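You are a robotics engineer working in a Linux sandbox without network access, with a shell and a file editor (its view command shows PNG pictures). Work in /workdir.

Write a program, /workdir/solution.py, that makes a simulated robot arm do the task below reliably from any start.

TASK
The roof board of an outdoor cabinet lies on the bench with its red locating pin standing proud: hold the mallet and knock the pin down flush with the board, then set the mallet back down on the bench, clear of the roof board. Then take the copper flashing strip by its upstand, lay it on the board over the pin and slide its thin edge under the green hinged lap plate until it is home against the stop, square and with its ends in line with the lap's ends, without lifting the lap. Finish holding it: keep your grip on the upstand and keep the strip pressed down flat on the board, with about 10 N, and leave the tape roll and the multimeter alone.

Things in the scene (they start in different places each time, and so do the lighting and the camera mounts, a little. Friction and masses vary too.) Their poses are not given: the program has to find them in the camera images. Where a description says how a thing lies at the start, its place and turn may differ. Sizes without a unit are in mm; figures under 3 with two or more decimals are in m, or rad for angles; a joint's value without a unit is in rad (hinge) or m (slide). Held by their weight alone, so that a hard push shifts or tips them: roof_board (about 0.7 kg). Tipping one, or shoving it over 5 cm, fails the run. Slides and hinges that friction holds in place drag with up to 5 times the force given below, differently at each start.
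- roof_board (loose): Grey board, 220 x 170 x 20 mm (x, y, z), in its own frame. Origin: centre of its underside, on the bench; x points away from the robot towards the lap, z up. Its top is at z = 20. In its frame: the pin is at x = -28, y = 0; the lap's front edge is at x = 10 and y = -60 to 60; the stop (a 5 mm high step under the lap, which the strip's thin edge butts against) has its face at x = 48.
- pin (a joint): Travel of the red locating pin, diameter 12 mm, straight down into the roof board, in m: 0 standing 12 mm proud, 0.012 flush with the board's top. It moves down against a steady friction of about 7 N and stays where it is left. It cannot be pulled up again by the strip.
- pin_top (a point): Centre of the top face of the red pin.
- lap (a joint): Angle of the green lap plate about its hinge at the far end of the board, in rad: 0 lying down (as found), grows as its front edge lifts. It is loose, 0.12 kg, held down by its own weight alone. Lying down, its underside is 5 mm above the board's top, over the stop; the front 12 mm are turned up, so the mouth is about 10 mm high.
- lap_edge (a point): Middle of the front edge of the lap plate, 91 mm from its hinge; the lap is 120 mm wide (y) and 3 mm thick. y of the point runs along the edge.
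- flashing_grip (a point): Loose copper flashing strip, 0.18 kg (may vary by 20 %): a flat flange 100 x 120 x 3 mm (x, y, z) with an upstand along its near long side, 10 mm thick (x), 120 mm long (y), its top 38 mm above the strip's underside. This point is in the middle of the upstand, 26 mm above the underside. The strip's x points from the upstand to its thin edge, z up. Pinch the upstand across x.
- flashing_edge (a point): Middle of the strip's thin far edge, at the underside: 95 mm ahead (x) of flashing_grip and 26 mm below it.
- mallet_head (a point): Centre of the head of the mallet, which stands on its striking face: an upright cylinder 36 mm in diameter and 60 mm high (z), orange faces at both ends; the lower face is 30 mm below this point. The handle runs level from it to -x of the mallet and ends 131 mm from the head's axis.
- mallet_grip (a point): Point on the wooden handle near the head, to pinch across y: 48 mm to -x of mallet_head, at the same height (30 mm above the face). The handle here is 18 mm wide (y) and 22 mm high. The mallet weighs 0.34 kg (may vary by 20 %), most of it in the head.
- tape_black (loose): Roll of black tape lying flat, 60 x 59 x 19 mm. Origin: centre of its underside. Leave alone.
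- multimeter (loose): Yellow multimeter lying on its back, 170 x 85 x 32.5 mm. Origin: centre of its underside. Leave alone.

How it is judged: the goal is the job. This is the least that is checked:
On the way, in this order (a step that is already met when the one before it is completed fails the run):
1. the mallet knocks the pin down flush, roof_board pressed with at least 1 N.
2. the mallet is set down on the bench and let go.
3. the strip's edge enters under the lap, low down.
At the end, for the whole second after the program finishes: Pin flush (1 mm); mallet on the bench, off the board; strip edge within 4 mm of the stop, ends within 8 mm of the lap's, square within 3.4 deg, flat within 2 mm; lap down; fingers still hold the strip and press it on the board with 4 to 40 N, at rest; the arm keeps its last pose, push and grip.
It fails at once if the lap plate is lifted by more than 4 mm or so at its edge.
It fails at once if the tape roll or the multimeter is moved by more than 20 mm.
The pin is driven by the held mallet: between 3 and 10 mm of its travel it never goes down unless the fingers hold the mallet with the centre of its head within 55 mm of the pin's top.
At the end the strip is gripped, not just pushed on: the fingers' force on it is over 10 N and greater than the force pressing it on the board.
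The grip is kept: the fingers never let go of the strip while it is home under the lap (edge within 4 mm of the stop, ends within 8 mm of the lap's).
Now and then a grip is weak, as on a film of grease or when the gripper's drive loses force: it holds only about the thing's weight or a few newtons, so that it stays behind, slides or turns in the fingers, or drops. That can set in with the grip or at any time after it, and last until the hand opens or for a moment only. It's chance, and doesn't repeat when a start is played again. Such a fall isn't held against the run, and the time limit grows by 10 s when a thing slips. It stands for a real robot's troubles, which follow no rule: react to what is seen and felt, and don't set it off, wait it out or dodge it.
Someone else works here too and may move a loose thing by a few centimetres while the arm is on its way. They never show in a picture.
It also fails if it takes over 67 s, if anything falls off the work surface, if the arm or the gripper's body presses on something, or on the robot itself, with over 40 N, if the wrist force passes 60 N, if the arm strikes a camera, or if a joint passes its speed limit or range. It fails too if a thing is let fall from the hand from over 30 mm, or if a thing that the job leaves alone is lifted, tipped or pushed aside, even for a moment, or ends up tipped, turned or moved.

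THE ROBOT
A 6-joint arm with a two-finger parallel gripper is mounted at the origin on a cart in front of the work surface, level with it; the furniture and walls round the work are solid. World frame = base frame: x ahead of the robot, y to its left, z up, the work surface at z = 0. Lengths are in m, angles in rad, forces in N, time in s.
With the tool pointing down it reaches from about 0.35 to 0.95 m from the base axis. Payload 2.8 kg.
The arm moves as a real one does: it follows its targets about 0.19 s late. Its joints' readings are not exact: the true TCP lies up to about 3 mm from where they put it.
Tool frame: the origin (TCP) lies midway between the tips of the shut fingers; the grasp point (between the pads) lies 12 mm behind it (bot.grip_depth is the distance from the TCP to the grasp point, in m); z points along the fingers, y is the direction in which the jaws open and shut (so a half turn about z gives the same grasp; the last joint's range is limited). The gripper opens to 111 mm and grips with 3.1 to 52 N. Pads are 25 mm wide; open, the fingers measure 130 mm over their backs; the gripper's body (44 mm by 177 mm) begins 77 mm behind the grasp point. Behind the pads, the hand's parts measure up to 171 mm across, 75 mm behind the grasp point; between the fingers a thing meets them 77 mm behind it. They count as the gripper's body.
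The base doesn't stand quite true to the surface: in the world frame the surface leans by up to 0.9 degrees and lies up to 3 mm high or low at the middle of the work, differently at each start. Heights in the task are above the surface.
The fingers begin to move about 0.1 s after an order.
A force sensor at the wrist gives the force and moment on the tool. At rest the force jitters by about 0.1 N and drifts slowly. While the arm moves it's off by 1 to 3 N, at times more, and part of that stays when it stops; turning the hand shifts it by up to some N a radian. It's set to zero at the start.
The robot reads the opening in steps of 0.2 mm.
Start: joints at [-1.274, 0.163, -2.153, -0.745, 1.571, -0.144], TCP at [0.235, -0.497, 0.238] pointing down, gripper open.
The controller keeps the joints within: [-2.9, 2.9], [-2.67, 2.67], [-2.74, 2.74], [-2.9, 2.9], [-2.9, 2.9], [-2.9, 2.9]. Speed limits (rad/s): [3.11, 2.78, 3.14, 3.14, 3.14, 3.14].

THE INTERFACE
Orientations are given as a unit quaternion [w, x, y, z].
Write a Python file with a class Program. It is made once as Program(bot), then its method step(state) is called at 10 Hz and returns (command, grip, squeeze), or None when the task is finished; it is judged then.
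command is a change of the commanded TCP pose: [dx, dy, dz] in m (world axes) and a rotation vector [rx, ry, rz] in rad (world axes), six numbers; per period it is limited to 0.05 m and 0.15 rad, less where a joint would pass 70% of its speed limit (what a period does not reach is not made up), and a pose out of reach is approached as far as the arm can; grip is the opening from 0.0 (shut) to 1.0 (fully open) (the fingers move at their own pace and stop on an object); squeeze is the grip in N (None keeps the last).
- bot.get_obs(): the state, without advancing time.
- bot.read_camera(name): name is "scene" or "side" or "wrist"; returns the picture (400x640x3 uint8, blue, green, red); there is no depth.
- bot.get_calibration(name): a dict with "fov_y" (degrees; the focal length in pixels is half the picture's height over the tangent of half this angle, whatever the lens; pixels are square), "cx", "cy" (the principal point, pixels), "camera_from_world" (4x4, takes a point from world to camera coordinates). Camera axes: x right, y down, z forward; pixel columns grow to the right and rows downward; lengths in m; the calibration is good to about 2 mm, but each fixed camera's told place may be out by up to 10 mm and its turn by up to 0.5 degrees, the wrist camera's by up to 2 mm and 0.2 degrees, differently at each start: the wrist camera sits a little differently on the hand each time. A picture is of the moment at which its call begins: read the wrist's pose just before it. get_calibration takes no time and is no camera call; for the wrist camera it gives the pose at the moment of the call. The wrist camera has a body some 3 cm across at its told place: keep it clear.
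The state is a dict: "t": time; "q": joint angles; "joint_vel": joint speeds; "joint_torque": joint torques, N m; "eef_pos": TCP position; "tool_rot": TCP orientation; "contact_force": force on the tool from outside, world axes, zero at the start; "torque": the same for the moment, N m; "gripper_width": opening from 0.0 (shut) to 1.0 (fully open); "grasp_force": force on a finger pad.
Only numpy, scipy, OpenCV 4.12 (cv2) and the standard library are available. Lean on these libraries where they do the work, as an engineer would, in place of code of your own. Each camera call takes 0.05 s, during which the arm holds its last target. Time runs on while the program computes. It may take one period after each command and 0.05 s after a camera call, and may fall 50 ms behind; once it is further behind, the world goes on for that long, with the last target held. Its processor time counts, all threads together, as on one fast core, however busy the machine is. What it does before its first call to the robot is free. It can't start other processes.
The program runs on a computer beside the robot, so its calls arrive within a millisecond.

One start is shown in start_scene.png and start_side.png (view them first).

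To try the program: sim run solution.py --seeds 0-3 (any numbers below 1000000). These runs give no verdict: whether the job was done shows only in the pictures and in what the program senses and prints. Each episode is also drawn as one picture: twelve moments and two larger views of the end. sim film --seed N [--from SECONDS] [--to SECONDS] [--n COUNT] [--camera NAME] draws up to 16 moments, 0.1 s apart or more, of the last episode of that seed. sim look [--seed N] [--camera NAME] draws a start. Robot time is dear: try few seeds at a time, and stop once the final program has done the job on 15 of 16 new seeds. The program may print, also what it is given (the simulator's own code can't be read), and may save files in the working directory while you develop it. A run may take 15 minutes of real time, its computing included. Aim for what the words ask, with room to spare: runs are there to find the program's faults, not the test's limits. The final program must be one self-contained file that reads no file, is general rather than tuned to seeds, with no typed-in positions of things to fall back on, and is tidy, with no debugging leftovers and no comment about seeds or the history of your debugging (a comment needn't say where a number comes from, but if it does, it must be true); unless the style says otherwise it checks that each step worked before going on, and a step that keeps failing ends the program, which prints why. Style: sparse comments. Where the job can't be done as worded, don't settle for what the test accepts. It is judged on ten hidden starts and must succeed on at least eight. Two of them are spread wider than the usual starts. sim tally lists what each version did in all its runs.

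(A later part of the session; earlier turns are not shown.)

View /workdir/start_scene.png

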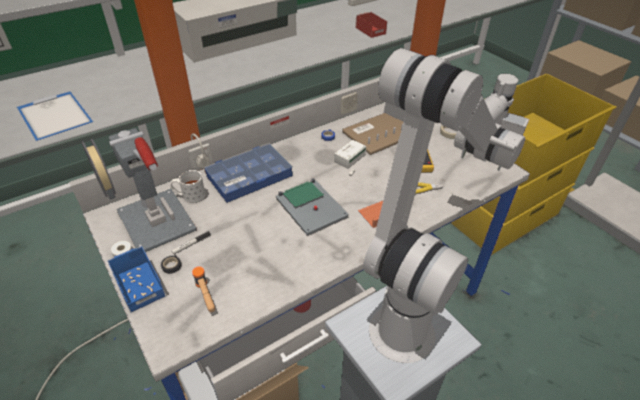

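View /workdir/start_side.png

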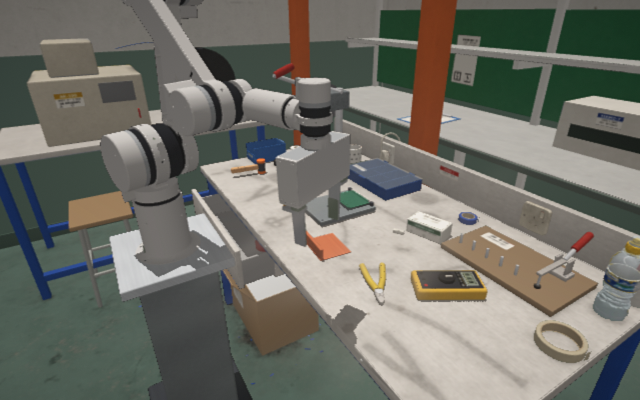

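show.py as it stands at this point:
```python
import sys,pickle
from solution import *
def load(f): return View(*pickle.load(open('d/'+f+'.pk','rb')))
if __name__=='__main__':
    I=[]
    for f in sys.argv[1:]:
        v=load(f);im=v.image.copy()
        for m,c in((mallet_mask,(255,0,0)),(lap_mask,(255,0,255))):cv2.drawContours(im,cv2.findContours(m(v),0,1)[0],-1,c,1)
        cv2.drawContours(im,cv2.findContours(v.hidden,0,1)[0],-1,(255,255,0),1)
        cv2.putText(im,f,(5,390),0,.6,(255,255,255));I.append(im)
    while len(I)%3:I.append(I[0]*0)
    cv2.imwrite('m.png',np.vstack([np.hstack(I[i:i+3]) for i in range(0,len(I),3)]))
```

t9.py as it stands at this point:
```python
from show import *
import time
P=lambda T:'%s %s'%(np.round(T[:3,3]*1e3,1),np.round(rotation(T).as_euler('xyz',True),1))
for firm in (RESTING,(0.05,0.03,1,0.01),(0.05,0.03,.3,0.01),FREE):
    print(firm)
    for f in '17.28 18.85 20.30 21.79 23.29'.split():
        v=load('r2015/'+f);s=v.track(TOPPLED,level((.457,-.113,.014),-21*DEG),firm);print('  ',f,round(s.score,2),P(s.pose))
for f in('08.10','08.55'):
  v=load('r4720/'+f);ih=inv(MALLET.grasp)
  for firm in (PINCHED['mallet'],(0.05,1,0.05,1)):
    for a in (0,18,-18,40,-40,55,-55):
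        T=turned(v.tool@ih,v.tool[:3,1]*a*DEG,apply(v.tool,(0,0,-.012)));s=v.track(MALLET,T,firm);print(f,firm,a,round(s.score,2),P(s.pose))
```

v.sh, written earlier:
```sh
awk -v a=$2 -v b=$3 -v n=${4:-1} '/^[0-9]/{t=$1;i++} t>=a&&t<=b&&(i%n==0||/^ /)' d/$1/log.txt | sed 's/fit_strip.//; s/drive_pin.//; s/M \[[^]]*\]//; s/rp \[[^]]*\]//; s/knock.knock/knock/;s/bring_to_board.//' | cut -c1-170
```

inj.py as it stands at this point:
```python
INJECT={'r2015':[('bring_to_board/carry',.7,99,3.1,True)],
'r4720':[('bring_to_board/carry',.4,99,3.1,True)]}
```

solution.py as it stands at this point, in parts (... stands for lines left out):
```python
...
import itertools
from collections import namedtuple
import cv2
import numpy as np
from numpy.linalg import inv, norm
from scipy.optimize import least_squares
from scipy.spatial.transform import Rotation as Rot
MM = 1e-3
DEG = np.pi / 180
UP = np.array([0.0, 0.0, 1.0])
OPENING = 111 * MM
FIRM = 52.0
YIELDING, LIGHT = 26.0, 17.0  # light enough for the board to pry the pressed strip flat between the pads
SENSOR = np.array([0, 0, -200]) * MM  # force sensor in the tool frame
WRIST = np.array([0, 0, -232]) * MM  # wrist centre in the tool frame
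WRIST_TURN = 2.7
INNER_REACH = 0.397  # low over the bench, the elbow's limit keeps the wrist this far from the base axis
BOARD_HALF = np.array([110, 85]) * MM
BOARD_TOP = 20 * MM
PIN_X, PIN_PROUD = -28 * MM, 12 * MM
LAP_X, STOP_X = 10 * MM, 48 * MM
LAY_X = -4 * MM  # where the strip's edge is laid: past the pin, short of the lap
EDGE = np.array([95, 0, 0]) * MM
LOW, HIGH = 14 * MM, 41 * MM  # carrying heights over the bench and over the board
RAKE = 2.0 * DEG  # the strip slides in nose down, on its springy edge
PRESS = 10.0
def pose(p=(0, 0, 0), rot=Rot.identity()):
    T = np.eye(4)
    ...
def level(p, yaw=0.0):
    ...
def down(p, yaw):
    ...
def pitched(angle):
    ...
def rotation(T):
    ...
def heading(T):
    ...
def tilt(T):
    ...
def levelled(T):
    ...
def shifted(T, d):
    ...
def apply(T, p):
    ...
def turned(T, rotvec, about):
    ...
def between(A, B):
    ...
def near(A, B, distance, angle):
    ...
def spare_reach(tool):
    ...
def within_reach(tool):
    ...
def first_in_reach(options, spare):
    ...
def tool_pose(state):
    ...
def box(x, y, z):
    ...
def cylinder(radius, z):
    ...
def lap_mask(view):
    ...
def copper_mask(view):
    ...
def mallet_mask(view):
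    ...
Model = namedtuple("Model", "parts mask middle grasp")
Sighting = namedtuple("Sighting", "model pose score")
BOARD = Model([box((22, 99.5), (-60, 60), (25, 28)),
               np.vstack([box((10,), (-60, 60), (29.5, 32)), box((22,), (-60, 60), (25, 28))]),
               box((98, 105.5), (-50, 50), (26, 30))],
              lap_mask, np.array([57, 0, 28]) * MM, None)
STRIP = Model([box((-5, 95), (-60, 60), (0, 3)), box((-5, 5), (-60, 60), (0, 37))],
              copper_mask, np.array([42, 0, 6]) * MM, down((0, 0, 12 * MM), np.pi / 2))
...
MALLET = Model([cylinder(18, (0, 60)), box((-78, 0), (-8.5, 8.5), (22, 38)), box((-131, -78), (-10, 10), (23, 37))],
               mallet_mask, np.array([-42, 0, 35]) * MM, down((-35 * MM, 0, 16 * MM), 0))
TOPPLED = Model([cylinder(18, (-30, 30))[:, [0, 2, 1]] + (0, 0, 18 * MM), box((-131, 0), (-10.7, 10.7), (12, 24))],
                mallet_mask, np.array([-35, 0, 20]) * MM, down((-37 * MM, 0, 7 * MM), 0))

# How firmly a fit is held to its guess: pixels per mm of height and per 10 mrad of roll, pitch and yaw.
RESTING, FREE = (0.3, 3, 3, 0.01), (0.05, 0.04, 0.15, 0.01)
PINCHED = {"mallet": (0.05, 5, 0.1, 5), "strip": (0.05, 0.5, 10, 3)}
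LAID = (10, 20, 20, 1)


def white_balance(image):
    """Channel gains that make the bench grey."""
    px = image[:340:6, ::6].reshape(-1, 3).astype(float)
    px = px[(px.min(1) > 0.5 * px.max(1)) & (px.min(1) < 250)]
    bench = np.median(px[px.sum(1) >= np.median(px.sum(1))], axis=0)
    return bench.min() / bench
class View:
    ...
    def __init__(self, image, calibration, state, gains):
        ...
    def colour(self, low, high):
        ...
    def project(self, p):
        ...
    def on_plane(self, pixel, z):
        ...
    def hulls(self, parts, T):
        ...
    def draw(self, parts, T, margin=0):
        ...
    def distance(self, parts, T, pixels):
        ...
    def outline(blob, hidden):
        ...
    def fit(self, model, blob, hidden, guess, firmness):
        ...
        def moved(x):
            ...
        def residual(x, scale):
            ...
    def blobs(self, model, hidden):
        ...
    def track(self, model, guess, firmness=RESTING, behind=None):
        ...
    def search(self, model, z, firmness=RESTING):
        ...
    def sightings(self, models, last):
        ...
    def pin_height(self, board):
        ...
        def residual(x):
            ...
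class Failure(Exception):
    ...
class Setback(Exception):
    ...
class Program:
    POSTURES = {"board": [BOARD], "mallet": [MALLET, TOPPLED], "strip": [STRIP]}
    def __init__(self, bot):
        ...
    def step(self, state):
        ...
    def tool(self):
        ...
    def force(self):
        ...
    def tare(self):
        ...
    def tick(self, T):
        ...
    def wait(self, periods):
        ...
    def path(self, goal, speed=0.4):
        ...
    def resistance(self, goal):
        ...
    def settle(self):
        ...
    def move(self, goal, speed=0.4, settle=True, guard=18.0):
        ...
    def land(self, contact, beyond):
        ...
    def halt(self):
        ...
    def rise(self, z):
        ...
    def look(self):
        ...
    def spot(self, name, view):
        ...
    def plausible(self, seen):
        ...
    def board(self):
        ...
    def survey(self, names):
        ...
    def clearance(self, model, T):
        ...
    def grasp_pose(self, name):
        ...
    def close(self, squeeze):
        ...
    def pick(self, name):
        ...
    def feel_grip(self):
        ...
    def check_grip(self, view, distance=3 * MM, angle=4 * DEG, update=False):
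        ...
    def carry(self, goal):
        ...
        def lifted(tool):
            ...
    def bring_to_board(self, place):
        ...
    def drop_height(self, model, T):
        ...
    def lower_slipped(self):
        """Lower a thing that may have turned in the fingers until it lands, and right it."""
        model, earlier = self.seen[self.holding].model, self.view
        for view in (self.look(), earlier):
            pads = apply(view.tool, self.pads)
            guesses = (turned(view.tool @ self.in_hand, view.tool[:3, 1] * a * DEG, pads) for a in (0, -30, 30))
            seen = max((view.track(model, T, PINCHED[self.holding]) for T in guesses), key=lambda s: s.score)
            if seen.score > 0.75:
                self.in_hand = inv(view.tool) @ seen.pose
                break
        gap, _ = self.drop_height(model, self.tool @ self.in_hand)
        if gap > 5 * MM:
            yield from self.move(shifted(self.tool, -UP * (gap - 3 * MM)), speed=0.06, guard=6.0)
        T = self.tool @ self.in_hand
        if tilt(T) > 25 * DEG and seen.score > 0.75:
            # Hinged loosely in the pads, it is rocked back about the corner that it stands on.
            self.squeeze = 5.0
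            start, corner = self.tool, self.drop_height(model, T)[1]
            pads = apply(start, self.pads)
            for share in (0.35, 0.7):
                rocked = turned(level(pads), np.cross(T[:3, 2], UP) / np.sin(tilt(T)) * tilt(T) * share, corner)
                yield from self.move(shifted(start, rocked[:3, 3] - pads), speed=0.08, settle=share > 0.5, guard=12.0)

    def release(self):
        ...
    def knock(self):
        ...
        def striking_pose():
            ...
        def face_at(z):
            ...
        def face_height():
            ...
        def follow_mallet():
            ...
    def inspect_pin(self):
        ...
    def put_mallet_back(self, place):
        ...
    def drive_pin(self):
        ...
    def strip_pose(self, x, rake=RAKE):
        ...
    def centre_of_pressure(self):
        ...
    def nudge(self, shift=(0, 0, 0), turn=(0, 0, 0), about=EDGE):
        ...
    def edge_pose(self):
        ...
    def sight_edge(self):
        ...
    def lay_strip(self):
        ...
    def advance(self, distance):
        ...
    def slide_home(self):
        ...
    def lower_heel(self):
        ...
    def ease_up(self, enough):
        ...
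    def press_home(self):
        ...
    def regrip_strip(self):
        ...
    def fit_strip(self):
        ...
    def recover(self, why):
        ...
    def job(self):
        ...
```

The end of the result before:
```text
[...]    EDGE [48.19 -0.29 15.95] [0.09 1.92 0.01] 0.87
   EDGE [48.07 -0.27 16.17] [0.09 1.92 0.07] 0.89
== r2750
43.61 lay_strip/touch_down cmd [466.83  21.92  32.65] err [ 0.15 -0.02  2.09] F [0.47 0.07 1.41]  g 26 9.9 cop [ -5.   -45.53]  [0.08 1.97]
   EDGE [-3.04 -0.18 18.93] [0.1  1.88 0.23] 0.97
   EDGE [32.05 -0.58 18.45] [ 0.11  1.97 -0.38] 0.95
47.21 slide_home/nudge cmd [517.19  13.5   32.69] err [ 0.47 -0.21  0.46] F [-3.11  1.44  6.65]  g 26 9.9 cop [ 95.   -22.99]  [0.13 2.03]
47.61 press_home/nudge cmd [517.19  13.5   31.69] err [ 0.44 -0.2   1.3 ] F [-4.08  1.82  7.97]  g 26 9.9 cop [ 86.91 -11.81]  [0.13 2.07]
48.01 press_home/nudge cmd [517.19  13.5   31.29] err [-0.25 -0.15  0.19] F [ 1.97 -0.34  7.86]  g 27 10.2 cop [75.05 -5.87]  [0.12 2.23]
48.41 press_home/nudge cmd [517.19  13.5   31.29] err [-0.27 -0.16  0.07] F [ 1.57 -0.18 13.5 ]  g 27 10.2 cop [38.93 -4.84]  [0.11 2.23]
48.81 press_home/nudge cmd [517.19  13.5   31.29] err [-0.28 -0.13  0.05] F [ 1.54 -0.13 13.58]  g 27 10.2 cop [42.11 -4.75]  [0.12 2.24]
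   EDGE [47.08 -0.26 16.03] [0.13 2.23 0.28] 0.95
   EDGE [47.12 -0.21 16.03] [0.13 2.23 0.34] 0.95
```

```bash
cd /workdir; cat > e1.py <<'E'
exec(open('ed.py').read())
sub('    def land(','    def halt','''    def touch_down(self, travel, step=0.5 * MM):
        self.tare()
        for _ in range(int(travel / step)):
            yield from self.tick(shifted(self.target, -UP * step))
            if self.force[2] > 1.8:
                return True
        return False

    def land(self, contact, beyond):
        """Lower the tool to just above where contact is expected, then slowly until it is felt."""
        self.tare()
        yield from self.move(shifted(contact, UP * 2.5 * MM), guard=12.0)
        return self.force[2] > 3 or (yield from self.touch_down(2.5 * MM + beyond))

''')
rep('''        if gap > 5 * MM:
            yield from self.move(shifted(self.tool, -UP * (gap - 3 * MM)), speed=0.06, guard=6.0)
''','''        yield from self.touch_down(gap - (2 if seen.score > 0.75 else 20) * MM, step=1 * MM)
''')
open('solution.py','w').write(s)
E
python3 e1.py
cat > inj.py <<'E'
INJECT={'r2015':[('bring_to_board/carry',.7,99,3.1,True)],
'r6715':[('bring_to_board/carry',1.3,99,3.1,True)]}
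E
cat solution.py inj.py dev.py > run.py; sim run run.py --seeds 7-8
```

```text
seed 7: ran (21.12 s, 2.52 s of it while the program computed)
  peaks (forces smoothed over 0.04 s; joint_speed as a share of its limit): {'wrist_N': 4.53, 'joint_speed': 0.35}
  printed:
    d/r6715
    INJECT 8.8 ('bring_to_board/carry', 1.3, 99, 3.1, True)
    8.9 s: the mallet slipped in the fingers
    Giving up: cannot find the mallet
    end t 18.1
seed 8: ran (45.38 s, 0.28 s of it while the program computed)
  peaks (forces smoothed over 0.04 s; joint_speed as a share of its limit): {'wrist_N': 18.14, 'joint_speed': 0.37}; upsets: ['mallet was moved 16 mm at 3.8 s']
  printed:
    d/r2015
    INJECT 8.8 ('bring_to_board/carry', 0.7, 99, 3.1, True)
    9.2 s: the mallet slipped in the fingers
    knocked t 21.4 flush-vision 0.3 force 18.3 proud -0.21
    pin seen 0.00 at 22.6
    Done: pin flush, mallet on the bench, strip home and pressed
    end t 42.9
    edge [48.02 -0.37 16.08] [0.08 1.99 0.02] F [-11.66  -0.74  12.35] -> [-11.6   -0.69  12.38] cop [52.75 -1.81] grasp 26
seed 7 drawn, picture: /workdir/pics/film_33_7.png
seed 8 drawn, picture: /workdir/pics/film_33_8.png
2 run
```

```bash
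cd /workdir; sh v.sh r6715 8.4 19 2; python3 show.py $(ls d/r6715/*.pk | sed 's/^d.//;s/.pk//' | tail -6) 
```

View /workdir/m.png

```text
8.45 knock/carry cmd [482.43 189.79  46.27] err [-24.03  84.79 -18.9 ] F [-0.18  2.47 -4.03]  g 52 17.7 proud 12.00
   HELD 0.96 [-0.01  0.01  0.13] [0.08 0.14 0.02] world [500.23 246.25  10.45] [0.03 0.72 0.32]
8.70 knock/carry cmd [498.78 125.64  58.93] err [-21.5   77.32 -22.  ] F [ 0.71 -1.08 -5.71]  g 52 17.7 proud 12.00
   LOST 0.86 [ -1.23   2.96 -13.17] [4.71 8.56 5.  ]
8.90 recover/halt cmd [500.33 123.37  57.38] err [-5.71 26.2  -1.52] F [ 0.64 -0.15 -1.74]  g 52 17.9
9.15 recover/halt cmd [500.33 123.37  57.38] err [  3.74 -13.28   0.79] F [ 1.72 -0.31  0.25]  g 52 29.8
9.35 recover/halt cmd [500.33 123.37  57.38] err [ 1.01 -2.99  0.61] F [ 0.57  0.4  -0.36]  g 52 22.3
9.67 recover/release cmd [500.96 122.07  58.02] err [-0.34  0.46 -0.18] F [-0.01 -0.37  2.92]  g 52 19.2
9.87 recover/release cmd [500.96 122.07  58.02] err [-0.8   0.59 -0.57] F [0.56 0.   0.2 ]  g 0 38.7
10.07 pick/rise/move cmd [500.16 122.69  73.06] err [  0.03   0.05 -15.55] F [ 0.53 -0.24  0.09]  g 0 49.7
10.27 pick/rise/move cmd [500.16 122.69 104.26] err [ -1.1   -0.07 -39.88] F [ 0.51  0.34 -0.72]  g 0 50.0
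10.47 pick/rise/move cmd [500.16 122.69 119.86] err [ -1.76  -0.11 -28.69] F [ 1.34 -0.42 -1.06]  g 0 50.0
10.67 pick/move cmd [490.6  122.65 119.86] err [ 5.86 -0.26 -5.53] F [-0.61  0.43  0.84]  g 0 50.0
10.87 pick/move cmd [487.42 122.63 119.86] err [8.22 0.07 0.1 ] F [ 0.02  0.03 -0.09]  g 0 50.0
11.07 pick/move cmd [487.42 122.63 119.86] err [2.59 0.34 0.82] F [ 0.22  0.48 -0.47]  g 0 50.0
   SPOT mallet False
11.97 pick/survey/move cmd [485.27 115.61 134.76] err [  2.36   7.43 -14.3 ] F [ 0.96 -0.07 -0.51]  g 0 50.0
12.18 pick/survey/move cmd [479.33  96.15 176.04] err [  5.23  25.59 -49.07] F [-0.36  0.8  -1.25]  g 0 30.5
12.38 pick/survey/move cmd [470.96  68.71 234.25] err [  9.64  38.88 -75.91] F [ 0.21  0.9  -1.19]  g 0 6.2
12.57 pick/survey/move cmd [462.07  39.57 296.05] err [  9.6   43.47 -87.61] F [-0.28 -1.77 -1.33]  g 0 0.4
12.78 pick/survey/move cmd [454.7   15.42 347.29] err [  8.39  39.27 -78.71] F [-0.26 -0.29  0.2 ]  g 0 0.4
12.97 pick/survey/move cmd [450.54   1.78 376.22] err [  5.05  26.82 -51.54] F [-0.11  1.34  1.14]  g 0 0.4
13.18 pick/survey/move cmd [450.   0. 380.] err [ -0.2   10.84 -17.56] F [ 0.19 -0.38 -0.2 ]  g 0 0.4
13.38 pick/survey/move cmd [450.   0. 380.] err [-1.23  3.4  -3.5 ] F [-0.02 -1.14 -0.  ]  g 0 0.4
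   SPOT mallet False
14.23 pick/survey/move cmd [446.44  15.54 380.  ] err [  3.87 -15.29   0.18] F [ 0.17 -0.23 -0.4 ]  g 0 0.4
14.43 pick/survey/move cmd [436.91  57.21 380.  ] err [ 12.35 -51.5    1.61] F [-0.24 -0.87 -0.79]  g 0 0.4
14.63 pick/survey/move cmd [424.41 111.8  380.  ] err [ 19.44 -72.53   5.43] F [-0.05 -0.01 -1.71]  g 0 0.4
14.83 pick/survey/move cmd [412.93 161.96 380.  ] err [ 20.07 -72.81   5.87] F [ 0.91  1.65 -0.06]  g 0 0.4
15.03 pick/survey/move cmd [406.11 191.77 380.  ] err [ 12.84 -50.69   5.79] F [-0.75  0.23  0.78]  g 0 0.4
15.23 pick/survey/move cmd [405.2  195.73 380.  ] err [  1.19 -17.33   1.04] F [ 1.23 -0.24 -0.3 ]  g 0 0.4
15.43 pick/survey/move cmd [405.2  195.73 380.  ] err [-0.55 -2.66  0.88] F [-0.08  0.9  -0.17]  g 0 0.4
   SPOT mallet False
16.29 pick/survey/move cmd [405.2  180.84 380.  ] err [ 0.22 15.33  0.5 ] F [-0.18 -0.03 -0.1 ]  g 0 0.4
16.49 pick/survey/move cmd [408.49 139.53 380.  ] err [-1.06 51.83  1.73] F [1.13 0.44 1.16]  g 0 0.4
16.69 pick/survey/move cmd [424.47  78.49 380.  ] err [-13.99  80.02   4.34] F [1.59 1.84 1.18]  g 0 0.4
16.89 pick/survey/move cmd [431.67   0.   380.  ] err [ -8.69 105.68   5.48] F [ 0.16 -1.71 -0.22]  g 0 0.4
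17.09 pick/survey/move cmd [424.47 -78.49 380.  ] err [  9.75 111.66   4.73] F [2.28 2.02 0.46]  g 0 0.4
17.29 pick/survey/move cmd [ 408.49 -139.53  380.  ] err [24.37 92.78  4.59] F [ 1.96 -1.81  2.15]  g 0 0.4
17.49 pick/survey/move cmd [ 405.2  -180.84  380.  ] err [14.49 65.25  4.49] F [-0.61 -1.66 -4.05]  g 0 0.4
17.69 pick/survey/move cmd [ 405.2  -195.73  380.  ] err [ 0.72 34.2   1.24] F [ 0.06 -0.77 -0.73]  g 0 0.4
17.89 pick/survey/move cmd [ 405.2  -195.73  380.  ] err [-0.16  8.1  -0.15] F [ 0.56  0.08 -0.84]  g 0 0.4
   SPOT mallet False
18.09  cmd [ 405.2  -195.73  380.  ] err [0.18 1.91 0.21] F [ 0.15  0.26 -0.27]  g 0 0.4
18.92  cmd [ 405.2  -195.73  380.  ] err [0.31 0.31 0.39] F [ 0.06 -0.03 -0.05]  g 0 0.4
```

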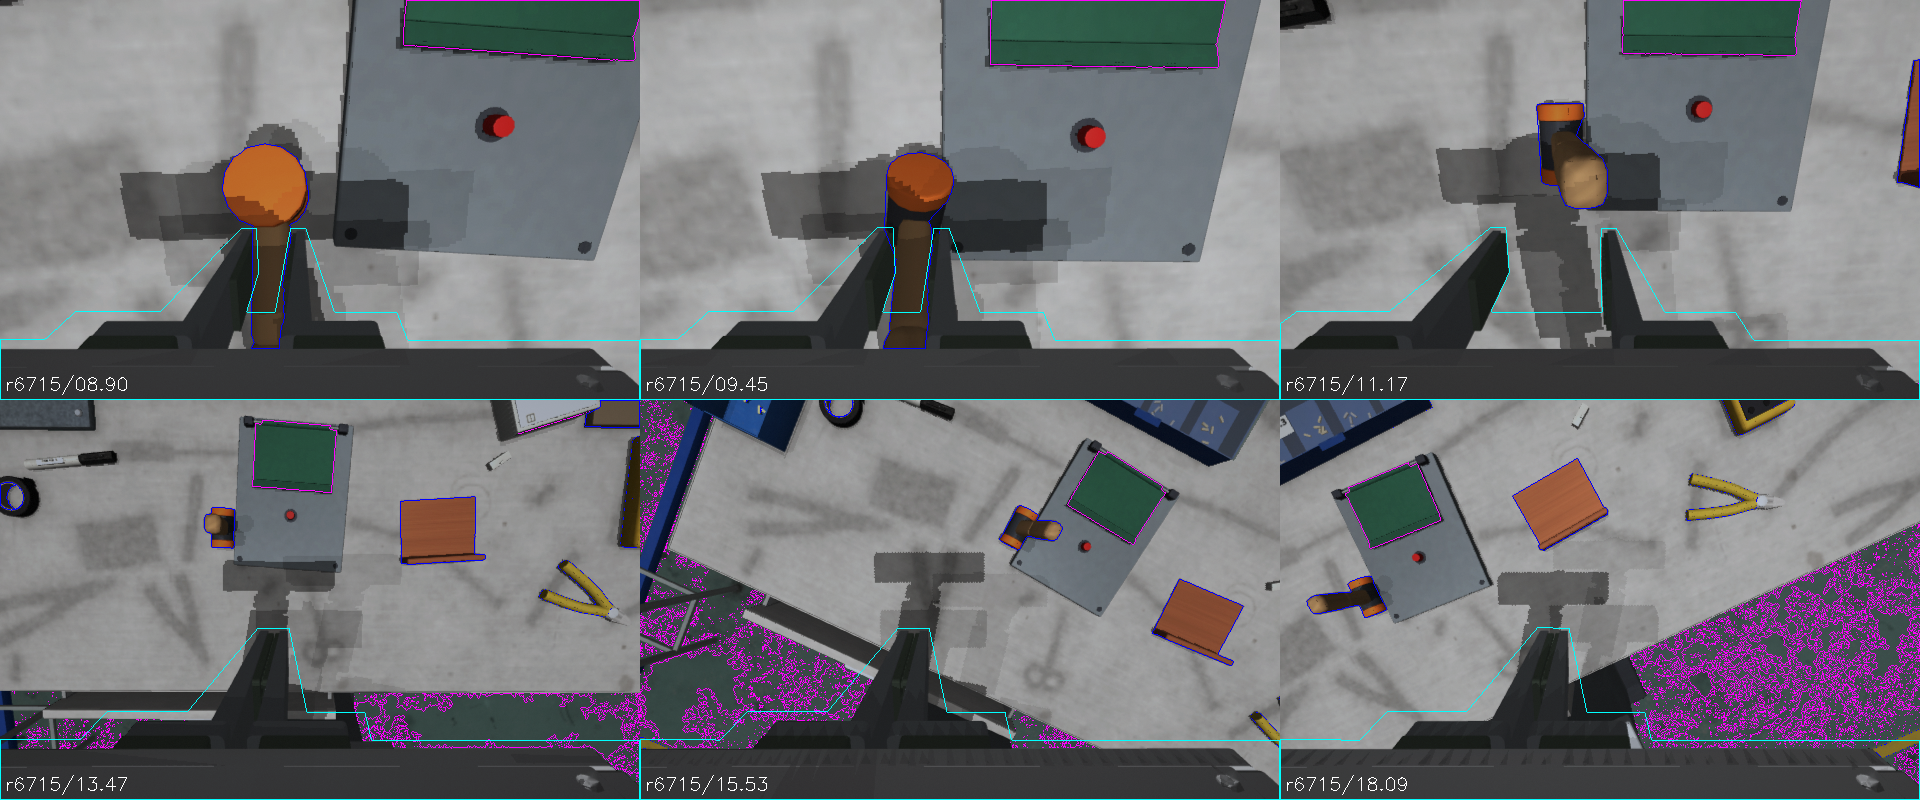

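```bash
cd /workdir; cat > t9.py <<'E'
from show import *
P=lambda T:'%s %s'%(np.round(T[:3,3]*1e3,1),np.round(rotation(T).as_euler('xyz',True),1))
import glob
for f in('r6715/08.90','r6715/09.45')+tuple(x[2:-3] for x in sorted(glob.glob('d/r4720/08.*.pk'))+sorted(glob.glob('d/r2015/09.*.pk'))):
  v=load(f);ih=inv(MALLET.grasp)
  print(f, v.hsv[205,250], np.median(v.hsv[...,2]))
  for th in (0,45,60,80):
    dark=v.colour((0,0,0),(180,90,th))&~mallet_mask(v)
    r=[]
    for a in (0,30,-30,-55):
        T=turned(v.tool@ih,v.tool[:3,1]*a*DEG,apply(v.tool,(0,0,-.012)));s=v.track(MALLET,T,PINCHED['mallet'],dark);r.append('%.2f %4.0f z%3.0f'%(s.score,rotation(s.pose).as_euler('xyz',True)[1],s.pose[2,3]*1e3))
    print('  ',th,r)
E
python3 t9.py
```

```text
r6715/08.90 [ 11 207 132] 126.0
   0 ['0.96   21 z 27', '0.55  -30 z 69', '0.97   21 z 26', '0.97   21 z 26']
   45 ['0.96   21 z 27', '0.58  -29 z 70', '0.96   21 z 27', '0.96   21 z 27']
   60 ['0.97   20 z 26', '0.64  -29 z 65', '0.97   21 z 26', '0.96   22 z 26']
   80 ['0.00   -1 z 40', '0.00  -31 z 62', '0.00   29 z 26', '0.00   54 z 23']
r6715/09.45 [110  32  24] 130.0
   0 ['0.63  -41 z 36', '0.64  -43 z 37', '0.64   10 z -6', '0.59   59 z 22']
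   45 ['0.65  -36 z 46', '0.75  -44 z 40', '0.70   59 z 24', '0.70   60 z 25']
   60 ['0.70  -36 z 51', '0.73  -44 z 54', '0.76   60 z 24', '0.77   61 z 24']
   80 ['0.72  -36 z 52', '0.77  -43 z 54', '0.78   61 z 22', '0.79   62 z 22']
r4720/08.10 [120  32  24] 135.0
   0 ['0.65  -29 z 36', '0.68  -43 z 33', '0.97   51 z 13', '0.97   53 z 14']
   45 ['0.65  -29 z 36', '0.68  -43 z 33', '0.97   51 z 13', '0.97   53 z 14']
   60 ['0.65  -29 z 36', '0.68  -43 z 33', '0.97   51 z 13', '0.97   53 z 14']
   80 ['0.66  -29 z 37', '0.69  -42 z 34', '0.97   50 z 13', '0.97   53 z 14']
r4720/08.65 [  0   2 128] 126.0
   0 ['0.55    9 z-14', '0.25  -55 z -3', '0.52   17 z-13', '0.55   10 z-13']
   45 ['0.77  -34 z 42', '0.80  -40 z 41', '0.89   53 z 14', '0.90   58 z 17']
   60 ['0.78  -34 z 42', '0.80  -40 z 41', '0.90   53 z 14', '0.90   58 z 17']
   80 ['0.78  -34 z 43', '0.81  -40 z 41', '0.91   53 z 14', '0.92   58 z 17']
r2015/09.19 [120  18  58] 131.0
   0 ['0.21    1 z 69', '0.16  -11 z 56', '0.18   89 z 39', '0.18   89 z 51']
   45 ['0.21    1 z 69', '0.16  -11 z 56', '0.18   89 z 39', '0.18   89 z 51']
   60 ['0.30    2 z 72', '0.30    2 z 72', '0.32    4 z 72', '0.30    2 z 72']
   80 ['0.38   10 z 86', '0.30  -23 z146', '0.37   25 z 91', '0.37   47 z108']
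r2015/09.74 [ 12 197 184] 135.0
   0 ['0.31    7 z 65', '0.14  -79 z 94', '0.29   29 z 72', '0.30   28 z 72']
   45 ['0.31    7 z 65', '0.14  -79 z 94', '0.29   29 z 72', '0.30   28 z 72']
   60 ['0.54   -9 z 74', '0.40  -19 z 86', '0.64   19 z 65', '0.54   48 z 81']
   80 ['0.63   -8 z 73', '0.63  -30 z113', '0.73   23 z 67', '0.73   50 z 82']
```

```bash
cd /workdir; cat > e1.py <<'E'
exec(open('ed.py').read())
sub('''        model, earlier = self.seen''','''        gap, _ = self.drop_height(model, self.tool''','''        model, earlier = self.seen[self.holding].model, self.view
        for view in (self.look(), earlier):
            held, pads = view.tool @ self.in_hand, apply(view.tool, self.pads)
            dark = view.colour((0, 0, 0), (180, 90, 60)) & ~model.mask(view)
            guesses = (turned(held, held[:3, :3] @ swing * DEG, pads) for swing in SWINGS[self.holding])
            seen = max((view.track(model, T, PINCHED[self.holding], dark) for T in guesses), key=lambda s: s.score)
            sure = seen.score > 0.68
            if sure:
                self.in_hand = inv(view.tool) @ seen.pose
                break
''')
rep("(2 if seen.score > 0.75 else 20)","(2 if sure else 20)")
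rep("if tilt(T) > 25 * DEG and seen.score > 0.75:","if sure and tilt(T) > 25 * DEG:")
rep('''LAID = (10, 20, 20, 1)
''','''LAID = (10, 20, 20, 1)
SWINGS = {"mallet": [(0, 15, 0), (0, 50, 0)], "strip": [(-12, 0, 0), (12, 0, 0)]}  # likely turns in a weak grip
''')
open('solution.py','w').write(s)
E
python3 e1.py
cat > t9.py <<'E'
from show import *
import glob
for f in sorted(glob.glob('d/r6715/0[789].*.pk'))+sorted(glob.glob('d/r4720/1[5-9].*.pk'))[::3]+sorted(glob.glob('d/r4720/08.*.pk')):
    v=load(f[2:-3]);ih=inv(MALLET.grasp);held=v.tool@ih
    dark=v.colour((0,0,0),(180,90,60))&~mallet_mask(v)
    r=[]
    for a in SWINGS['mallet']:
        T=turned(held,held[:3,:3]@a*DEG,apply(v.tool,(0,0,-.012)));s=v.track(MALLET,T,PINCHED['mallet'],dark);r.append('%.2f %4.0f z%3.0f'%(s.score,rotation(s.pose).as_euler('xyz',True)[1],s.pose[2,3]*1e3))
    print(f,r,'%.0f'%(held[2,3]*1e3))
E
python3 t9.py
cat > inj.py <<'E'
INJECT={'r6715':[('bring_to_board/carry',1.3,99,3.1,True)]}
E
cat solution.py inj.py dev.py > run.py; sim run run.py --seeds 7
```

```text
d/r6715/07.50.pk ['0.39   11 z 16', '0.45   45 z 73'] 23
d/r6715/07.85.pk ['0.96    0 z 18', '0.50   43 z 69'] 20
d/r6715/08.20.pk ['0.39   12 z 10', '0.44   46 z 81'] 15
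d/r6715/08.55.pk ['0.96    1 z 10', '0.34   19 z 13'] 11
d/r6715/08.90.pk ['0.97   21 z 26', '0.97   22 z 26'] 40
d/r6715/09.45.pk ['0.76   59 z 24', '0.77   61 z 24'] 43
d/r4720/15.24.pk ['0.97    1 z 44', '0.57   69 z 83'] 44
d/r4720/16.29.pk ['0.29   18 z 52', '0.56   70 z 85'] 45
d/r4720/19.64.pk ['0.96   -0 z 24', '0.32   44 z 41'] 24
d/r4720/08.10.pk ['0.58   13 z  7', '0.97   52 z 14'] 37
d/r4720/08.65.pk ['0.90    9 z -7', '0.90   57 z 17'] 42
seed 7: ran (48.65 s)
  peaks (forces smoothed over 0.04 s; joint_speed as a share of its limit): {'wrist_N': 16.86, 'joint_speed': 0.57}
  printed:
    d/r6715
    INJECT 8.8 ('bring_to_board/carry', 1.3, 99, 3.1, True)
    8.9 s: the mallet slipped in the fingers
    knocked t 22.9 flush-vision -0.9 force 16.7 proud 0.24
    pin seen 0.00 at 24.4
    Done: pin flush, mallet on the bench, strip home and pressed
    end t 46.1
    edge [47.43 -4.24 15.8 ] [ 0.44  2.08 -0.05] F [-11.56  -1.38  11.26] -> [-11.61  -1.23  11.46] cop [72.22 15.69] grasp 26
seed 7 drawn, picture: /workdir/pics/film_34_7.png
1 run
```

```bash
cd /workdir; sh v.sh r6715 9.3 16 3;  sh v.sh r6715 38.5 46 1 | cut -c1-140
```

```text
9.35 recover/halt cmd [500.33 123.37  57.38] err [ 1.01 -2.99  0.61] F [ 0.57  0.4  -0.36]  g 52 22.3
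9.70 recover/lower_slipped/move cmd [486.78 122.99  56.45] err [12.24 -0.22  0.81] F [0.35 0.77 4.43]  g 5 21.0
10.00 recover/lower_slipped/move cmd [477.46 123.6   54.64] err [6.54 0.28 0.46] F [ 1.8   2.47 -0.49]  g 5 19.9
10.30 recover/lower_slipped/move cmd [461.88 124.61  46.38] err [14.25  0.08  9.77] F [ 1.09  2.04 -2.5 ]  g 5 19.5
10.60 recover/lower_slipped/move cmd [460.04 124.73  45.4 ] err [1.91 0.87 1.53] F [-1.31  1.93  5.25]  g 5 19.9
10.90 recover/release cmd [460.04 124.73  45.4 ] err [-0.03  1.03  0.59] F [0.8  2.88 2.48]  g 5 19.9
11.20 pick/rise/move cmd [459.32 125.63  49.14] err [ 0.    0.   -3.87] F [-0.07 -0.03 -0.1 ]  g 0 48.2
11.50 pick/rise/move cmd [459.32 125.63  88.63] err [ -1.73  -0.2  -39.55] F [ 0.18  0.15 -1.33]  g 0 50.0
11.80 pick/move cmd [454.91 125.66 103.08] err [  4.    -0.09 -14.26] F [-0.43 -1.24 -0.78]  g 0 50.0
12.10 pick/move cmd [417.55 125.95 103.08] err [32.99 -0.85 -1.5 ] F [ 0.92  0.38 -0.4 ]  g 0 50.0
12.40 pick/move cmd [413.14 125.99 103.08] err [ 5.03 -0.43 -0.6 ] F [-0.56  0.16 -0.11]  g 0 50.0
   SPOT mallet True 0.94 [469.48 127.67   3.21] [ 0.05 -0.05 -4.12] 
12.75 pick/move cmd [423.86 128.08  98.65] err [-10.33  -2.18   4.32] F [ 0.4   0.24 -0.1 ]  g 0 50.0
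13.05 pick/move cmd [434.57 130.16  94.21] err [-9.04 -1.77  5.76] F [-0.01 -0.22 -0.34]  g 0 50.0
   SPOT mallet True 0.95 [469.6  127.66   3.71] [ 0.1   0.11 -4.09] 
13.35 pick/move cmd [434.58 130.16  90.52] err [-0.06 -0.09  4.09] F [ 0.4  -0.51  0.07]  g 0 50.0
13.70 pick/move cmd [434.64 130.13  48.67] err [ 1.73  0.32 39.73] F [ 0.11 -0.86  0.14]  g 0 50.0
14.00 pick/move cmd [434.69 130.11  19.71] err [-0.04  0.17 25.62] F [-0.43 -0.51 -1.49]  g 0 50.0
14.30 pick/move cmd [434.69 130.11  19.71] err [-2.11 -0.08 -1.01] F [-0.44 -0.4  -0.54]  g 0 50.0
   SPOT mallet True 0.95 [469.37 128.22   2.99] [ 0.24  0.14 -4.08] 
14.65 pick/close cmd [434.69 130.11  19.71] err [0.71 0.23 1.11] F [-0.15 -0.24 -0.27]  g 0 50.0
14.95 pick/close cmd [434.69 130.11  19.71] err [0.37 0.28 0.45] F [-0.64  2.6   1.13]  g 1 18.3
   HELD 0.95 [-0.06 -0.23 -1.06] [0.09 0.04 0.02] world [469.29 127.87   1.92] [ 0.14  0.18 -4.11]
15.30 pick/move cmd [434.69 130.11  30.21] err [  0.45   0.22 -10.06] F [-2.21 -0.75  4.92]  g 52 17.7
15.60 pick/move cmd [434.69 130.11  33.71] err [ 2.73  0.5  -3.86] F [-0.79 -0.25 -3.75]  g 52 17.7
   HELD 0.96 [ 0.11 -0.11  0.69] [0.1  0.3  0.03] world [470.46 127.9   17.12] [ 0.26  0.36 -4.04]
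15.90 knock/carry cmd [434.69 130.11  37.53] err [ 1.52  0.36 -2.94] F [ 0.11  0.36 -3.45]  g 52 17.7 proud 12.00
38.50 lay_strip/land/touch_down cmd [481.53  24.34  36.78] err [0.19 0.05 1.49] F [-1.06 -0.97 -0.62]  g 26 9.9 cop [78.03 60.  ]  [0.04 2.0
38.60 lay_strip/land/touch_down cmd [481.53  24.34  36.28] err [0.27 0.04 1.54] F [-0.67 -1.13  0.81]  g 26 9.9 cop [62.32 60.  ]  [0.04 2. 
   HELD 0.97 [0.13 0.05 0.36] [ 0.21 -0.    0.03] world [482.29  24.41  25.39] [ 0.24  1.95 -4.07]
38.70 lay_strip cmd [481.53  24.34  36.28] err [ 0.52 -0.    1.28] F [-0.96 -0.88  2.57]  g 26 9.9 cop [95. 60.]  [0.04 1.95]
38.85 lay_strip cmd [481.53  24.34  36.28] err [0.66 0.01 0.71] F [-1.56 -0.96  4.62]  g 26 9.9 cop [95. 60.]  [0.04 1.93]
38.95 lay_strip/nudge cmd [481.52  24.31  36.22] err [0.61 0.03 0.55] F [-1.54 -0.48  4.88]  g 26 9.9 cop [95.   38.11]  [0.04 1.94]
39.05 lay_strip/nudge cmd [481.52  24.28  36.13] err [0.59 0.05 0.58] F [-1.21 -0.94  5.31]  g 26 9.9 cop [95.   51.57]  [0.04 1.95]
39.15 lay_strip/nudge cmd [481.52  24.25  36.05] err [0.58 0.09 0.63] F [-0.68 -0.73  5.23]  g 26 9.9 cop [95.   44.91]  [0.04 1.95]
39.25 lay_strip/nudge cmd [481.52  24.23  35.96] err [0.52 0.26 0.59] F [-0.3  -1.65  5.08]  g 26 9.9 cop [95.   49.28]  [0.08 1.96]
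   EDGE [-2.78  0.22 18.38] [ 0.17  1.95 -0.01] 0.98
39.35 slide_home/advance/nudge cmd [484.02  24.06  36.01] err [-1.97  0.8   0.43] F [-0.85 -1.96  5.36]  g 26 9.9 cop [95.   29.18]  [0.17 1
39.50 slide_home/advance/nudge cmd [486.49  23.59  36.01] err [-4.49  1.86  0.23] F [-0.46 -2.16  5.63]  g 26 9.9 cop [95.   13.32]  [0.31 1
39.60 slide_home/advance/nudge cmd [488.95  22.98  36.01] err [-5.64  2.7   0.66] F [-2.17 -1.54  4.37]  g 26 9.9 cop [95.   42.83]  [0.39 1
39.70 slide_home/advance/nudge cmd [491.42  22.35  36.01] err [-5.09  3.1   1.44] F [-1.29 -1.83  1.65]  g 26 9.9 cop [95. 60.]  [0.42 1.63]
39.80 slide_home/advance/nudge cmd [493.88  21.75  36.01] err [-5.69  3.44  0.93] F [-1.58 -1.13  3.92]  g 26 9.9 cop [95.   36.17]  [0.43 1
39.90 slide_home/advance/nudge cmd [496.37  21.58  36.01] err [-5.78  2.54  0.86] F [-1.88 -0.64  4.59]  g 26 9.9 cop [95.   10.01]  [0.43 1
40.00 slide_home/advance/nudge cmd [498.88  21.62  36.01] err [-6.01  1.32  0.69] F [-1.55 -1.02  5.26]  g 26 9.9 cop [95.   20.26]  [0.43 1
40.10 slide_home/advance/nudge cmd [501.41  21.88  36.01] err [-6.22  0.23  0.54] F [-1.79 -0.8   5.59]  g 26 9.9 cop [95.    4.96]  [0.43 1
40.20 slide_home/advance/nudge cmd [503.94  22.19  36.01] err [-6.39 -0.42  0.39] F [-1.89 -0.23  5.94]  g 26 9.9 cop [ 95.   -17.96]  [0.43
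40.30 slide_home/advance/nudge cmd [506.47  22.54  36.01] err [-6.49 -1.05  0.31] F [-2.37 -0.93  5.78]  g 26 9.9 cop [95.    9.47]  [0.44 1
40.40 slide_home/advance/nudge cmd [509.    22.92  36.01] err [-6.56 -1.74  0.24] F [-2.  -1.8  5.8]  g 26 9.9 cop [95.   40.97]  [0.44 1.98
40.50 slide_home/advance/nudge cmd [511.54  23.38  36.01] err [-6.57 -2.5   0.21] F [-1.98 -1.6   5.82]  g 26 9.9 cop [95.   36.71]  [0.44 1
40.60 slide_home/advance/nudge cmd [514.09  23.94  36.01] err [-6.58 -3.38  0.19] F [-2.35 -0.84  5.39]  g 26 9.9 cop [95.    6.56]  [0.43 1
40.70 slide_home/advance/nudge cmd [516.64  24.56  36.01] err [-6.62 -4.25  0.16] F [-1.83 -1.55  6.48]  g 26 9.9 cop [95.   21.06]  [0.43 2
40.80 slide_home/advance/nudge cmd [519.17  24.84  36.01] err [-6.61 -3.61  0.16] F [-1.61 -1.25  5.86]  g 26 9.9 cop [95.   -5.31]  [0.42 2
   EDGE [29.75  0.23 17.98] [ 0.42  2.   -0.19] 0.95
40.90 slide_home/advance/nudge cmd [520.46  24.72  36.01] err [-5.41 -2.08  0.14] F [-1.62 -1.29  5.51]  g 26 9.9 cop [95.   -0.48]  [0.42 2
41.05 slide_home/advance/nudge cmd [521.71  23.97  36.01] err [-3.37  0.21  0.15] F [-1.34 -1.65  6.2 ]  g 26 9.9 cop [94.59 15.99]  [0.41 2
41.15 slide_home/advance/nudge cmd [522.95  23.07  36.01] err [-3.29  1.43  0.09] F [-1.87 -1.6   6.86]  g 26 9.9 cop [95.   21.22]  [0.42 2
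41.25 slide_home/advance/nudge cmd [524.19  22.18  36.01] err [-3.27  2.21  0.12] F [-1.8  -1.1   6.99]  g 26 9.9 cop [95.   14.02]  [0.42 2
41.35 slide_home/advance/nudge cmd [525.43  21.31  36.01] err [-3.28  2.96  0.12] F [-2.31 -0.84  6.4 ]  g 26 9.9 cop [95.   4.8]  [0.42 2.0
41.45 slide_home/advance/nudge cmd [526.68  20.45  36.01] err [-3.23  3.67  0.15] F [-2.06 -0.89  6.04]  g 26 9.9 cop [95.    7.43]  [0.42 2
41.55 slide_home/advance/nudge cmd [527.92  19.58  36.01] err [-3.28  4.41  0.14] F [-2.53 -1.12  6.47]  g 26 9.9 cop [95.    9.72]  [0.42 2
41.65 slide_home/advance/nudge cmd [529.16  18.68  36.01] err [-3.33  5.21  0.12] F [-2.51 -0.57  6.43]  g 26 9.9 cop [95.   -4.27]  [0.42 2
41.75 slide_home/advance/nudge cmd [530.4   17.76  36.01] err [-3.38  5.98  0.08] F [-2.17 -0.86  6.25]  g 26 9.9 cop [95.    1.06]  [0.42 2
41.85 slide_home/advance/nudge cmd [530.68  16.87  36.01] err [-2.43  6.75  0.11] F [-1.93 -1.11  6.13]  g 26 9.9 cop [95.   13.05]  [0.43 2
41.95 slide_home/advance/nudge cmd [530.97  15.97  36.01] err [-1.51  7.5   0.14] F [-2.16 -0.96  6.02]  g 26 9.9 cop [95.    4.45]  [0.43 2
42.05 slide_home/advance/nudge cmd [531.27  15.22  36.01] err [-0.95  7.6   0.16] F [-1.55  0.09  5.95]  g 26 9.9 cop [95.   -4.01]  [0.44 2
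42.15 slide_home/advance/nudge cmd [531.59  14.74  36.01] err [-0.8   7.14  0.15] F [-1.05 -0.06  6.1 ]  g 26 9.9 cop [95.    7.36]  [0.44 2
42.25 slide_home/advance/nudge cmd [531.93  14.71  36.01] err [-0.74  5.31  0.15] F [-0.79  0.05  6.27]  g 26 9.9 cop [95.    8.45]  [0.45 2
42.35 slide_home/advance/nudge cmd [532.34  15.55  36.01] err [-0.74  2.2   0.18] F [-1.38 -0.14  6.14]  g 26 9.9 cop [95.  14.3]  [0.45 2. 
42.45 slide_home/advance/nudge cmd [532.78  16.72  36.01] err [-0.9  -0.49  0.12] F [-1.61  0.29  5.85]  g 26 9.9 cop [95.   -4.91]  [0.45 2
42.55 slide_home/advance/nudge cmd [533.21  17.89  36.01] err [-0.96 -2.1   0.08] F [-1.76 -0.49  6.25]  g 26 9.9 cop [95.    7.46]  [0.45 2
42.65 slide_home/advance/nudge cmd [533.65  19.06  36.01] err [-1.06 -3.33  0.03] F [-2.76 -0.12  6.4 ]  g 26 9.9 cop [95.   -1.51]  [0.45 2
42.75 slide_home/nudge cmd [532.23  17.48  36.01] err [ 0.38 -1.71 -0.22] F [-5.1   1.09  7.67]  g 27 10.2 cop [95.   -4.88]  [0.46 2.09]
42.85 press_home/lower_heel cmd [532.23  17.48  36.01] err [ 0.36 -1.71 -0.46] F [-6.64  1.55  7.62]  g 27 10.2 cop [95.    8.47]  [0.46 2.1
42.95 press_home/lower_heel cmd [532.23  17.48  36.01] err [ 0.3  -1.72 -0.56] F [-2.37 -0.19  3.76]  g 17 10.2 cop [95.   50.38]  [0.45 2.1
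43.05 press_home/lower_heel/nudge cmd [532.23  17.48  35.89] err [ 0.31 -1.72 -0.44] F [-2.31 -0.08  3.87]  g 17 10.2 cop [95.   43.62]  [0.
43.15 press_home/lower_heel/nudge cmd [532.23  17.48  35.77] err [ 0.32 -1.72 -0.3 ] F [-2.24 -0.13  3.61]  g 17 10.2 cop [95.   51.46]  [0.
43.25 press_home/lower_heel/nudge cmd [532.23  17.48  35.65] err [ 0.32 -1.69 -0.17] F [-1.9  -0.07  3.73]  g 17 10.2 cop [95.   42.71]  [0.
43.35 press_home/lower_heel/nudge cmd [532.23  17.48  35.53] err [ 0.32 -1.7  -0.05] F [-2.28 -0.35  3.65]  g 17 10.2 cop [95. 60.]  [0.45 2
43.45 press_home/lower_heel/nudge cmd [532.23  17.48  35.41] err [ 0.32 -1.15  0.07] F [-1.67 -2.55  3.49]  g 17 10.2 cop [95. 60.]  [0.44 2
43.55 press_home/lower_heel/nudge cmd [532.23  17.48  35.29] err [ 0.5  -0.64  0.4 ] F [-6.76 -2.93  4.42]  g 17 10.2 cop [95.   40.52]  [0.
43.65 press_home/lower_heel/nudge cmd [532.23  17.48  35.17] err [ 0.52 -0.38  0.54] F [-7.64 -2.9   3.98]  g 17 10.2 cop [95.   46.13]  [0.
43.75 press_home/lower_heel/nudge cmd [532.23  17.48  35.05] err [ 0.58 -0.37  0.68] F [-7.21 -2.46  4.24]  g 17 10.2 cop [95.   23.41]  [0.
43.85 press_home/lower_heel/nudge cmd [532.23  17.48  34.93] err [ 0.46 -0.34  0.42] F [-7.   -2.87  4.74]  g 17 10.2 cop [95.   43.42]  [0.
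43.95 press_home/lower_heel/nudge cmd [532.23  17.48  34.81] err [ 0.42 -0.33  0.3 ] F [-7.48 -2.37  4.91]  g 17 10.2 cop [95.   24.76]  [0.
44.05 press_home/lower_heel/nudge cmd [532.23  17.48  34.69] err [ 0.42 -0.34  0.33] F [-7.99 -2.48  5.03]  g 17 10.4 cop [95.   33.46]  [0.
44.15 press_home/lower_heel/nudge cmd [532.23  17.48  34.57] err [ 0.35 -0.28  0.28] F [-8.37 -2.24  5.42]  g 17 10.4 cop [95.   21.14]  [0.
44.25 press_home/lower_heel/nudge cmd [532.23  17.48  34.45] err [ 0.35 -0.31  0.27] F [-8.59 -2.49  5.66]  g 17 10.4 cop [95.   32.35]  [0.
44.35 press_home/lower_heel/nudge cmd [532.23  17.48  34.33] err [ 0.29 -0.27  0.25] F [-9.35 -2.46  6.25]  g 17 10.4 cop [95.   28.06]  [0.
44.45 press_home/lower_heel/nudge cmd [532.23  17.48  34.21] err [ 0.32 -0.28  0.27] F [-9.42 -2.51  6.23]  g 17 10.4 cop [95.   37.94]  [0.
44.55 press_home/lower_heel/nudge cmd [532.23  17.48  34.09] err [ 0.26 -0.31  0.22] F [-9.53 -2.33  6.63]  g 17 10.4 cop [95.  29.5]  [0.44
44.65 press_home/lower_heel/nudge cmd [532.23  17.48  33.97] err [ 0.24 -0.27  0.24] F [-12.24  -1.89   9.28]  g 17 10.4 cop [80.65 22.81]  
44.75 press_home/lower_heel/nudge cmd [532.23  17.48  34.47] err [ 0.29 -0.29 -0.29] F [-10.55  -1.52   9.17]  g 17 10.4 cop [67.39 20.87]  
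44.85 press_home/lower_heel cmd [532.23  17.48  34.47] err [ 0.36 -0.27 -0.28] F [-13.    -1.23  11.63]  g 17 10.4 cop [59.8  16.37]  [0.44 
44.95 press_home/lower_heel cmd [532.23  17.48  34.47] err [ 0.34 -0.29 -0.32] F [-13.22  -1.05  11.7 ]  g 17 10.4 cop [61.95 12.55]  [0.44 
45.05 press_home/lower_heel cmd [532.23  17.48  34.47] err [ 0.34 -0.3  -0.32] F [-13.23  -1.25  11.69]  g 17 10.4 cop [61.78 17.  ]  [0.44 
45.15 press_home cmd [532.23  17.48  34.47] err [ 0.31 -0.29 -0.36] F [-12.88  -1.28  11.64]  g 17 10.4 cop [56.48 17.93]  [0.44 2.1 ]
45.25 press_home cmd [532.23  17.48  34.47] err [ 0.39 -0.28 -0.26] F [-11.59  -1.31  11.26]  g 26 10.4 cop [72.87 18.63]  [0.44 2.09]
45.35 press_home cmd [532.23  17.48  34.47] err [ 0.33 -0.31 -0.32] F [-11.42  -1.16  11.46]  g 26 10.4 cop [68.99 12.87]  [0.44 2.1 ]
45.45 press_home cmd [532.23  17.48  34.47] err [ 0.35 -0.28 -0.3 ] F [-11.6   -1.39  11.47]  g 26 10.4 cop [73.88 17.23]  [0.44 2.09]
45.55 press_home cmd [532.23  17.48  34.47] err [ 0.37 -0.28 -0.29] F [-11.37  -1.38  11.42]  g 26 10.4 cop [68.06 17.41]  [0.44 2.09]
45.65 press_home cmd [532.23  17.48  34.47] err [ 0.36 -0.27 -0.3 ] F [-11.43  -1.54  11.24]  g 26 10.4 cop [70.75 21.85]  [0.44 2.09]
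45.75 press_home cmd [532.23  17.48  34.47] err [ 0.36 -0.25 -0.28] F [-11.62  -1.25  11.23]  g 26 10.4 cop [74.33 15.34]  [0.44 2.09]
45.85 press_home cmd [532.23  17.48  34.47] err [ 0.37 -0.29 -0.28] F [-11.58  -1.36  11.31]  g 26 10.4 cop [72.58 18.08]  [0.44 2.09]
45.95 press_home cmd [532.23  17.48  34.47] err [ 0.39 -0.28 -0.28] F [-11.58  -1.17  11.43]  g 26 10.4 cop [72.66 15.36]  [0.44 2.09]
```

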